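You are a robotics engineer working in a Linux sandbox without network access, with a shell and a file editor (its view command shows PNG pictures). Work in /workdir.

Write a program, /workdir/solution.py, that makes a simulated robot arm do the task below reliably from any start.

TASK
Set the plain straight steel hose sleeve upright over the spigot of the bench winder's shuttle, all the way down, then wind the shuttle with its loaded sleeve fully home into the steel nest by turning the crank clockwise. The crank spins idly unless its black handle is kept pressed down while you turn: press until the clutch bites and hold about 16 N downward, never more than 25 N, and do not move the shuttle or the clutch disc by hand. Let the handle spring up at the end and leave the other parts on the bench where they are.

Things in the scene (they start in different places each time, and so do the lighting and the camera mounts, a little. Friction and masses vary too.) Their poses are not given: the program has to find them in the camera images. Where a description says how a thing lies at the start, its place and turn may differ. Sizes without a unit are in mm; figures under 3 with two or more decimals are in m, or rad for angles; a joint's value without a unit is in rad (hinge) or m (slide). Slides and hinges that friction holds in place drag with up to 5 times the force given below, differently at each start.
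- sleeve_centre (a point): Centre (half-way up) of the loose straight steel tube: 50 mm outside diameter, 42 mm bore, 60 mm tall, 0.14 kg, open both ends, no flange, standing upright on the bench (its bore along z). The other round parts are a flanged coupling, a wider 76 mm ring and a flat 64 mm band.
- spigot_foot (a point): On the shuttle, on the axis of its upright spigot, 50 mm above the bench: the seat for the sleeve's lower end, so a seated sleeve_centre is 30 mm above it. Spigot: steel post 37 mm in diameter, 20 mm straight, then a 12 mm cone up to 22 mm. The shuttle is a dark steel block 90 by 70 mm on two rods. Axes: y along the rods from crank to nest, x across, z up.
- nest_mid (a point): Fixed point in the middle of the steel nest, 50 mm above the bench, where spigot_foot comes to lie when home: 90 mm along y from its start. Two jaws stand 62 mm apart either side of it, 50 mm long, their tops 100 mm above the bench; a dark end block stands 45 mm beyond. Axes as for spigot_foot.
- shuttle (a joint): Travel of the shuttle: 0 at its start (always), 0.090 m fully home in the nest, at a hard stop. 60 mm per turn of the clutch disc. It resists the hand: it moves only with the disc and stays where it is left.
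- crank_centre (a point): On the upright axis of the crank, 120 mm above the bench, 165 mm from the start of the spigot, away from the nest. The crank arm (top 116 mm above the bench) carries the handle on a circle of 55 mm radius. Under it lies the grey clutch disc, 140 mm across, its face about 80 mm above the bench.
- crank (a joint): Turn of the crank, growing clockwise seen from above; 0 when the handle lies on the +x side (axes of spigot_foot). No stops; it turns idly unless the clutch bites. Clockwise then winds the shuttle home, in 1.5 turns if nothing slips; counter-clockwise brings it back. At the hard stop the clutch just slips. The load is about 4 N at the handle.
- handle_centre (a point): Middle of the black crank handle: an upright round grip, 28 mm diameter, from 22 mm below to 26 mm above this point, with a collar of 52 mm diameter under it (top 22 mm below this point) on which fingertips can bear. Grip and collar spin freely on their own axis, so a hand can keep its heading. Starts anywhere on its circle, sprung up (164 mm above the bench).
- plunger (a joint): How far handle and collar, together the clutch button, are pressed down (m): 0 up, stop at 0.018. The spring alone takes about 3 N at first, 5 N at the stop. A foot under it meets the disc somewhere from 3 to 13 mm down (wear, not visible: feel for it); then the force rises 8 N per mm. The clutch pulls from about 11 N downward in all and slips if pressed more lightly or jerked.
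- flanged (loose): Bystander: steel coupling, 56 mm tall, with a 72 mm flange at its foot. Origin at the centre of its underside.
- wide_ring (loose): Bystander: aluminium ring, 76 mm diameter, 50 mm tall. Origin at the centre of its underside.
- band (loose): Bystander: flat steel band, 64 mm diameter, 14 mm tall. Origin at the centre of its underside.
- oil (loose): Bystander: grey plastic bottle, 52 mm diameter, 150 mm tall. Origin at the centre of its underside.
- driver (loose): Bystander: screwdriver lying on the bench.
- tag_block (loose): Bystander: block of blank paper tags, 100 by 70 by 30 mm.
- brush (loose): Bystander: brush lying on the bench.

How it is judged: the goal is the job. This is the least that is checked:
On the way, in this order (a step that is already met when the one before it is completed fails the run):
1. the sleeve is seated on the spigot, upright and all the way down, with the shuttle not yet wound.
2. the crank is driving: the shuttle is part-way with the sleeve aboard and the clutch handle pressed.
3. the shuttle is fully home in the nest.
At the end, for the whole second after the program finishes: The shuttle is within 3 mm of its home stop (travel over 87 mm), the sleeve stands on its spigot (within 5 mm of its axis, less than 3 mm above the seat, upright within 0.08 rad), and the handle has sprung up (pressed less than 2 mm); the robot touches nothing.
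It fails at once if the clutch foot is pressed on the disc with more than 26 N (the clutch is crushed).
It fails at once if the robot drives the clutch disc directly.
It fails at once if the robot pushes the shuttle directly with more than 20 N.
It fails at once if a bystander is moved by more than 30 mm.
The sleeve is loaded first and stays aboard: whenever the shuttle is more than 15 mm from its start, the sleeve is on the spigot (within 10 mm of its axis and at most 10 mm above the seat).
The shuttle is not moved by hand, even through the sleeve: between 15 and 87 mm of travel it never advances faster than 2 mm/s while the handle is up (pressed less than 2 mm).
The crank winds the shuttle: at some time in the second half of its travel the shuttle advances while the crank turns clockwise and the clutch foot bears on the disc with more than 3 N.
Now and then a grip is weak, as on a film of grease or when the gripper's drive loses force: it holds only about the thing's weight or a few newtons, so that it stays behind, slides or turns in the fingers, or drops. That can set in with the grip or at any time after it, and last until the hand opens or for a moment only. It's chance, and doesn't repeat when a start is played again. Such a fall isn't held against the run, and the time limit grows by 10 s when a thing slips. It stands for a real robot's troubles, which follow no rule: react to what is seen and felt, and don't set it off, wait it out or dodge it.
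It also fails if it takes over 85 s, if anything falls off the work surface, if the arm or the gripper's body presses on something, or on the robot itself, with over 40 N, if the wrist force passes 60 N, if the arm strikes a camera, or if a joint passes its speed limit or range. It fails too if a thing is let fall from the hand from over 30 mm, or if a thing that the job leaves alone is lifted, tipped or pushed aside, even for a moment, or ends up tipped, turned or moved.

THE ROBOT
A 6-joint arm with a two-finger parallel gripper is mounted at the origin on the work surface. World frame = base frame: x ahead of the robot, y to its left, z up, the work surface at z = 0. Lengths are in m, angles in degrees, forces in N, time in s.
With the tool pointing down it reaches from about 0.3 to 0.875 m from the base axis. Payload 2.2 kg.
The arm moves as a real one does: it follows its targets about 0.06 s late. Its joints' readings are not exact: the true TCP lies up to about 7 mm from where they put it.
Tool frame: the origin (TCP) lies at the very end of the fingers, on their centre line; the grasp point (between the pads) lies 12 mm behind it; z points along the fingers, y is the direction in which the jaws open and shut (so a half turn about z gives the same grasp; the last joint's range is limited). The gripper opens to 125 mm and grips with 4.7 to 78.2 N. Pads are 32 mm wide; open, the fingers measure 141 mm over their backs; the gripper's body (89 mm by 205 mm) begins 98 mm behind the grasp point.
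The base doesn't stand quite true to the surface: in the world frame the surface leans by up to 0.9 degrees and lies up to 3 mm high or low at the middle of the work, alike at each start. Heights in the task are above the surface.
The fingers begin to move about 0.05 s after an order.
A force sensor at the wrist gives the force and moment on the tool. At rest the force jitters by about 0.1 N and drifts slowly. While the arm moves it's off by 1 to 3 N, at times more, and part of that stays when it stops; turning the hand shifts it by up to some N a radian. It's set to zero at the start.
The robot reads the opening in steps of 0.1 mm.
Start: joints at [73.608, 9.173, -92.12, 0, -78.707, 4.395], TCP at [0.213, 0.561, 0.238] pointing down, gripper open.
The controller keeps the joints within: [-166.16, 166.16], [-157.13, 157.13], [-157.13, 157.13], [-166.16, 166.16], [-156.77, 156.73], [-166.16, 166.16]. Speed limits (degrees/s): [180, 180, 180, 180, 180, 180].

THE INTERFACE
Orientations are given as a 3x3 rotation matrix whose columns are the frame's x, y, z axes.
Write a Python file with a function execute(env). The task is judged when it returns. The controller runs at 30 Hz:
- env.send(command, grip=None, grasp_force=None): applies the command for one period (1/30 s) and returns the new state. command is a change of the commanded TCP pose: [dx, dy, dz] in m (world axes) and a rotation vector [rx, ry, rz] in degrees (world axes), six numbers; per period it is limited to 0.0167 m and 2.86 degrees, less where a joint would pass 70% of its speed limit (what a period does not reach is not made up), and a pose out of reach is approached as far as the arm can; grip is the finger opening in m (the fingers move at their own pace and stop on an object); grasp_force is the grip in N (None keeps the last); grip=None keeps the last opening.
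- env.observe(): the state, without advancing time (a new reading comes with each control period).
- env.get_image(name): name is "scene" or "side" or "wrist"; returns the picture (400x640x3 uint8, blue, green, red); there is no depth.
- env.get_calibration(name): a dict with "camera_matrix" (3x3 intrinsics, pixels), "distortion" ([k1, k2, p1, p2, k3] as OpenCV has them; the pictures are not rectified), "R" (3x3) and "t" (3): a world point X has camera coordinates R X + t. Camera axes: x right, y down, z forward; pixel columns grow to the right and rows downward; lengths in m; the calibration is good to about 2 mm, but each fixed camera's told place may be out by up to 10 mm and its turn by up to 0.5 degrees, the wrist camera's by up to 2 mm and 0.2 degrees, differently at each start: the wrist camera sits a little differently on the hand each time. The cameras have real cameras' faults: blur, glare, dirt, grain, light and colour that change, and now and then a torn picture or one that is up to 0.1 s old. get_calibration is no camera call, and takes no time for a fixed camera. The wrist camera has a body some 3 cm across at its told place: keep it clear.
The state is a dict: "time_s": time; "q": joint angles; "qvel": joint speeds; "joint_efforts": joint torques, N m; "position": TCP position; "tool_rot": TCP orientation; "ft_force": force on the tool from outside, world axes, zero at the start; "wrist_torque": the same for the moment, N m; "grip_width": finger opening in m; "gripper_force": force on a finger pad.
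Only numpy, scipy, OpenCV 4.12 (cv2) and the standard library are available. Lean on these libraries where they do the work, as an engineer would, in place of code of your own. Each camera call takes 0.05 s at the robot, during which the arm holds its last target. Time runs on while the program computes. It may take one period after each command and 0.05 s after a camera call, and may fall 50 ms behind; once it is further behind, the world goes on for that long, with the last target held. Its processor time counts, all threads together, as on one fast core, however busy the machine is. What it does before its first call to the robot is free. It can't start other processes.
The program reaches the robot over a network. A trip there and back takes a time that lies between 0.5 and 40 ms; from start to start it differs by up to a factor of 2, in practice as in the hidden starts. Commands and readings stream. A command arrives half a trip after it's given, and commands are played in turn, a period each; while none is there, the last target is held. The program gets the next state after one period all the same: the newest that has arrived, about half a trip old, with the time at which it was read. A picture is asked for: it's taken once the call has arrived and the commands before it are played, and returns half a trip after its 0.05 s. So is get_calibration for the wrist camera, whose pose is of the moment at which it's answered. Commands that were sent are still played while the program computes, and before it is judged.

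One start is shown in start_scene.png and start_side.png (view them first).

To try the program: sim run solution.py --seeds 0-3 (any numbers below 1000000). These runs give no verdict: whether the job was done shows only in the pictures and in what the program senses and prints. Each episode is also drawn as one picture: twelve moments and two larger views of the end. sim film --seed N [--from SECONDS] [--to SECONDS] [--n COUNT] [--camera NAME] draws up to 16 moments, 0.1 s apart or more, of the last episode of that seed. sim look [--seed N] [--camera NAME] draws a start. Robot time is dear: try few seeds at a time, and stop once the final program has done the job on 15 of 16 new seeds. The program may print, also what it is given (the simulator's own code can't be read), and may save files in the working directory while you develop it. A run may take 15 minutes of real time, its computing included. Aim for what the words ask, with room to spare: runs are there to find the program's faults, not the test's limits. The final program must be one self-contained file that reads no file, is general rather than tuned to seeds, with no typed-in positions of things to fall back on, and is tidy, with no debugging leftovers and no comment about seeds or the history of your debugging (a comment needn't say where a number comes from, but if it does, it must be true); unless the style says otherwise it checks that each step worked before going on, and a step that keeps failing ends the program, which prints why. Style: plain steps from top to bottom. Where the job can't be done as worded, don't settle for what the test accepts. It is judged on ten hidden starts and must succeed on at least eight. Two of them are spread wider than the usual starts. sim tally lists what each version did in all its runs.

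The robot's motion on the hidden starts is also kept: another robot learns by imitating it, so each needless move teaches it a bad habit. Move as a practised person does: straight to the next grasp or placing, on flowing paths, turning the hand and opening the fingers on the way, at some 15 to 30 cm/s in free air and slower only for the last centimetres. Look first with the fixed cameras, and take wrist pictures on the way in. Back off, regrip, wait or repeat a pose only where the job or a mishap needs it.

```bash
cd /workdir; ls -la; sim --help; nproc; python3 -c "import sys; print(sys.version)"; python3 -m pip list 2>/dev/null
```

View /workdir/start_scene.png

View /workdir/start_side.png

```text
total 636
drwxr-xr-x  3 agent agent   4096 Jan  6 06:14 .
drwxr-xr-x 23 root  root    4096 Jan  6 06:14 ..
drwxr-xr-x  2 agent agent   4096 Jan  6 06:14 pics
-rw-r--r--  1 agent agent 368021 Jan  1  1970 start_scene.png
-rw-r--r--  1 agent agent 267787 Jan  1  1970 start_side.png
usage: sim [-h] {run,look,film,tally} ...

positional arguments:
  {run,look,film,tally}

options:
  -h, --help            show this help message and exit
4
3.13.15 (main, Aug  5 2026, 12:25:43) [GCC 15.3.0]
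```

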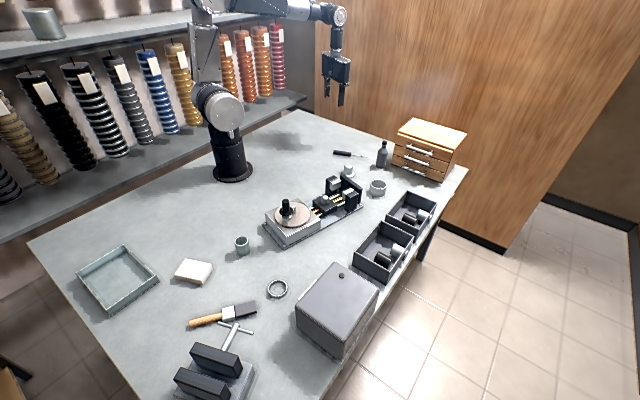

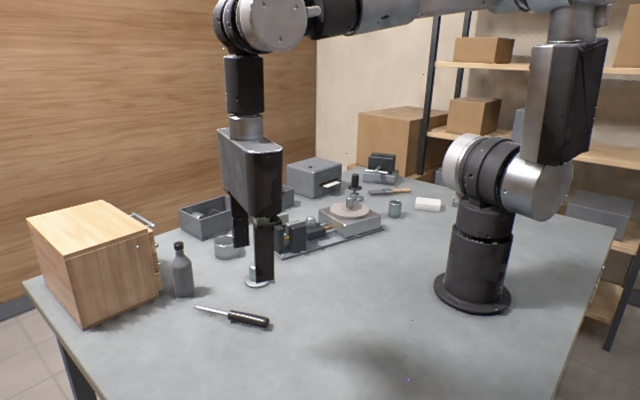

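```bash
cd /workdir; for c in run look film tally; do sim $c --help; done; ls pics; python3 -c "import cv2, scipy, numpy; print(cv2.__version__, scipy.__version__, numpy.__version__)"; python3 -c "import matplotlib"; time sim look --seed 1
```

```text
usage: sim run [-h] [--seeds SEEDS] [--film] program

positional arguments:
  program

options:
  -h, --help     show this help message and exit
  --seeds SEEDS
  --film
usage: sim look [-h] [--seed SEED] [--camera CAMERA]

options:
  -h, --help       show this help message and exit
  --seed SEED
  --camera CAMERA
usage: sim film [-h] [--seed SEED] [--from START] [--to STOP] [--n N]
                [--camera CAMERA]

options:
  -h, --help       show this help message and exit
  --seed SEED
  --from START
  --to STOP
  --n N
  --camera CAMERA
usage: sim tally [-h] [program]

positional arguments:
  program

options:
  -h, --help  show this help message and exit
4.12.0 1.16.1 2.3.5
picture: /workdir/pics/look_1.png
Traceback (most recent call last):
  File "<string>", line 1, in <module>
    import matplotlib
ModuleNotFoundError: No module named 'matplotlib'

real	0m7.477s
user	0m0.041s
sys	0m0.041s
```

View /workdir/pics/look_1.png

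```bash
cd /workdir; mkdir -p data; cat > grab.py <<'E'
import numpy as np, cv2, pickle, time, os
def execute(env):
    out={}
    for n in ("scene","side","wrist"):
        out[n]=(env.get_image(n),env.get_calibration(n))
    out['state']=env.observe()
    k=len([f for f in os.listdir('data') if f.startswith('g')])
    import hashlib
    h=hashlib.md5(out['scene'][0].tobytes()).hexdigest()[:6]
    pickle.dump(out,open(f'data/g_{h}.pkl','wb'))
    print(h)
    for n in ("scene","side","wrist"):
        c=out[n][1]; R=np.array(c['R']); print(n,np.round(-R.T@np.array(c['t']),3),np.round(R,3).tolist(),np.round(c['camera_matrix'],1).tolist(),np.round(c['distortion'],3))
    print(out['state'])
E
time sim run grab.py --seeds 0-3; ls data
```

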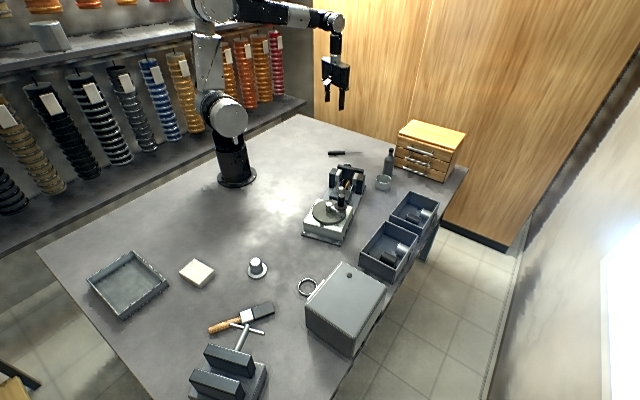

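```text
seed 0: ran (1.54 s)
  peaks (forces smoothed over 0.04 s; joint_speed as a share of its limit): {'wrist_N': 0.15, 'joint_speed': 0.0}
  printed:
    89b0cc
    scene [ 1.067 -0.722  0.914] [[0.802, 0.598, -0.002], [0.398, -0.537, -0.744], [-0.446, 0.595, -0.668]] [[290.6, 0.0, 319.8], [0.0, 290.6, 199.8], [0.0, 0.0, 1.0]] [0. 0. 0. 0. 0.]
    side [-0.271  0.951  0.582] [[-0.76, -0.649, 0.021], [-0.244, 0.255, -0.936], [0.602, -0.717, -0.352]] [[390.1, 0.0, 318.4], [0.0, 389.6, 201.5], [0.0, 0.0, 1.0]] [-0.054  0.062  0.     0.001 -0.02 ]
    wrist [0.231 0.625 0.445] [[0.934, -0.357, -0.003], [-0.348, -0.914, 0.206], [-0.076, -0.191, -0.979]] [[463.7, 0.0, 320.4], [0.0, 463.8, 200.0], [0.0, 0.0, 1.0]] [ 0.007 -0.056 -0.     0.     0.038]
    {'time_s': 0.2333, 'q': array([ 73.60682062,   9.17330702, -92.12144102,   0.13972001,
           -78.73030366,   4.39458795]), 'qvel': array([-0.02380335,  0.05923475,  0.01399632,  0.0360366 , -0.12283639,
            0.05728608]), 'joint_efforts': array([-2.19515660e-02, -4.36253595e+01,  3.40892054e+01, -1.86929273e+00,
            5.89305669e-02,  1.10747956e-03]), 'position': array([0.21196593, 0.56103756, 0.23832652]), 'tool_rot': array([[ 3.55352609e-01,  9.34729201e-01, -2.41756763e-03],
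           [ 9.34732122e-01, -3.55353057e-01,  2.56049038e-04],
           [-6.19753536e-04, -2.35076581e-03, -9.99997045e-01]]), 'ft_force': array([ 0.08338665, -0.06574049, -0.00368407]), 'wrist_torque': array([-0.0086506 , -0.00612514, -0.00837835]), 'gripper_force': 0.0, 'grip_width': 0.12500799999999998}
seed 1: ran (1.56 s)
  peaks (forces smoothed over 0.04 s; joint_speed as a share of its limit): {'wrist_N': 0.15, 'joint_speed': 0.0}
  printed:
    c03ad5
    scene [ 1.071 -0.743  0.872] [[0.807, 0.59, 0.005], [0.383, -0.517, -0.765], [-0.449, 0.62, -0.643]] [[290.6, 0.0, 319.8], [0.0, 290.6, 199.8], [0.0, 0.0, 1.0]] [0. 0. 0. 0. 0.]
    side [-0.272  0.965  0.596] [[-0.773, -0.635, -0.016], [-0.215, 0.285, -0.934], [0.597, -0.718, -0.356]] [[390.1, 0.0, 318.4], [0.0, 389.6, 201.5], [0.0, 0.0, 1.0]] [-0.054  0.062  0.     0.001 -0.02 ]
    wrist [0.231 0.625 0.445] [[0.934, -0.357, -0.003], [-0.348, -0.914, 0.206], [-0.076, -0.191, -0.979]] [[463.7, 0.0, 320.4], [0.0, 463.8, 200.0], [0.0, 0.0, 1.0]] [ 0.007 -0.056 -0.     0.     0.038]
    {'time_s': 0.25, 'q': array([ 73.60677365,   9.1733382 , -92.12120159,   0.13974494,
           -78.73021165,   4.39456134]), 'qvel': array([ 0.10527275, -0.04979794,  0.02730162, -0.07317186,  0.01861108,
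           -0.00171287]), 'joint_efforts': array([-2.09390504e-02, -4.36186828e+01,  3.40933431e+01, -1.86718571e+00,
            4.43073460e-02, -1.21981089e-03]), 'position': array([0.21196698, 0.56103998, 0.2383284 ]), 'tool_rot': array([[ 3.55353025e-01,  9.34729045e-01, -2.41649688e-03],
           [ 9.34731967e-01, -3.55353460e-01,  2.61198913e-04],
           [-6.14560318e-04, -2.35159471e-03, -9.99997046e-01]]), 'ft_force': array([ 0.12231524, -0.03120183, -0.09794444]), 'wrist_torque': array([-0.00349639, -0.01765355,  0.00195344]), 'gripper_force': 0.0, 'grip_width': 0.12500799999999998}
seed 2: ran (1.57 s)
  peaks (forces smoothed over 0.04 s; joint_speed as a share of its limit): {'wrist_N': 0.15, 'joint_speed': 0.0}
  printed:
    9a4c28
    scene [ 1.085 -0.713  0.896] [[0.8, 0.6, -0.02], [0.39, -0.545, -0.743], [-0.456, 0.586, -0.669]] [[290.6, 0.0, 319.8], [0.0, 290.6, 199.8], [0.0, 0.0, 1.0]] [0. 0. 0. 0. 0.]
    side [-0.274  0.972  0.619] [[-0.764, -0.646, 0.005], [-0.237, 0.273, -0.932], [0.601, -0.713, -0.361]] [[390.1, 0.0, 318.4], [0.0, 389.6, 201.5], [0.0, 0.0, 1.0]] [-0.054  0.062  0.     0.001 -0.02 ]
    wrist [0.231 0.625 0.445] [[0.934, -0.357, -0.003], [-0.348, -0.914, 0.206], [-0.076, -0.191, -0.979]] [[463.7, 0.0, 320.4], [0.0, 463.8, 200.0], [0.0, 0.0, 1.0]] [ 0.007 -0.056 -0.     0.     0.038]
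    {'time_s': 0.2583, 'q': array([ 73.60709156,   9.1732779 , -92.12108175,   0.14000869,
           -78.73021778,   4.3944613 ]), 'qvel': array([-0.00586796, -0.05451665, -0.06973727,  0.04761669, -0.14623991,
            0.02841885]), 'joint_efforts': array([-3.67891873e-02, -4.36263972e+01,  3.40957589e+01, -1.87294962e+00,
            5.76446948e-02,  8.66259699e-04]), 'position': array([0.21196246, 0.56104267, 0.23832987]), 'tool_rot': array([[ 3.55347047e-01,  9.34731309e-01, -2.41997185e-03],
           [ 9.34734241e-01, -3.55347475e-01,  2.65375101e-04],
           [-6.11876468e-04, -2.35633081e-03, -9.99997037e-01]]), 'ft_force': array([ 0.19370569, -0.13653805, -0.07106536]), 'wrist_torque': array([ 0.00118822, -0.02652914, -0.00779913]), 'gripper_force': 0.0, 'grip_width': 0.12500799999999998}
seed 3: ran (1.61 s)
  peaks (forces smoothed over 0.04 s; joint_speed as a share of its limit): {'wrist_N': 0.15, 'joint_speed': 0.0}
  printed:
    8f678b
    scene [ 1.085 -0.727  0.897] [[0.797, 0.604, -0.008], [0.4, -0.538, -0.742], [-0.453, 0.588, -0.67]] [[290.6, 0.0, 319.8], [0.0, 290.6, 199.8], [0.0, 0.0, 1.0]] [0. 0. 0. 0. 0.]
    side [-0.292  0.979  0.584] [[-0.77, -0.638, 0.017], [-0.219, 0.24, -0.946], [0.599, -0.732, -0.325]] [[390.1, 0.0, 318.4], [0.0, 389.6, 201.5], [0.0, 0.0, 1.0]] [-0.054  0.062  0.     0.001 -0.02 ]
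    wrist [0.231 0.625 0.445] [[0.934, -0.357, -0.003], [-0.348, -0.914, 0.206], [-0.076, -0.191, -0.979]] [[463.7, 0.0, 320.4], [0.0, 463.8, 200.0], [0.0, 0.0, 1.0]] [ 0.007 -0.056 -0.     0.     0.038]
    {'time_s': 0.2917, 'q': array([ 73.6087336 ,   9.17325531, -92.12110623,   0.14108091,
           -78.73021963,   4.39456497]), 'qvel': array([ 0.03279507,  0.06145588, -0.08020789,  0.00834534,  0.04080684,
            0.00641056]), 'joint_efforts': array([-3.28746065e-02, -4.36274970e+01,  3.41075043e+01, -1.86798218e+00,
            5.48361933e-02, -1.20024303e-02]), 'position': array([0.21193933, 0.56105039, 0.23832876]), 'tool_rot': array([[ 3.55325364e-01,  9.34739506e-01, -2.43760221e-03],
           [ 9.34742483e-01, -3.55325791e-01,  2.70430802e-04],
           [-6.13360578e-04, -2.37462126e-03, -9.99996992e-01]]), 'ft_force': array([ 0.02396626, -0.07445801, -0.00170727]), 'wrist_torque': array([ 0.00931989, -0.01447664, -0.00149704]), 'gripper_force': 0.0, 'grip_width': 0.12500799999999998}
4 run
g_89b0cc.pkl
g_8f678b.pkl
g_9a4c28.pkl
g_c03ad5.pkl

real	0m13.402s
user	0m0.065s
sys	0m0.021s
```

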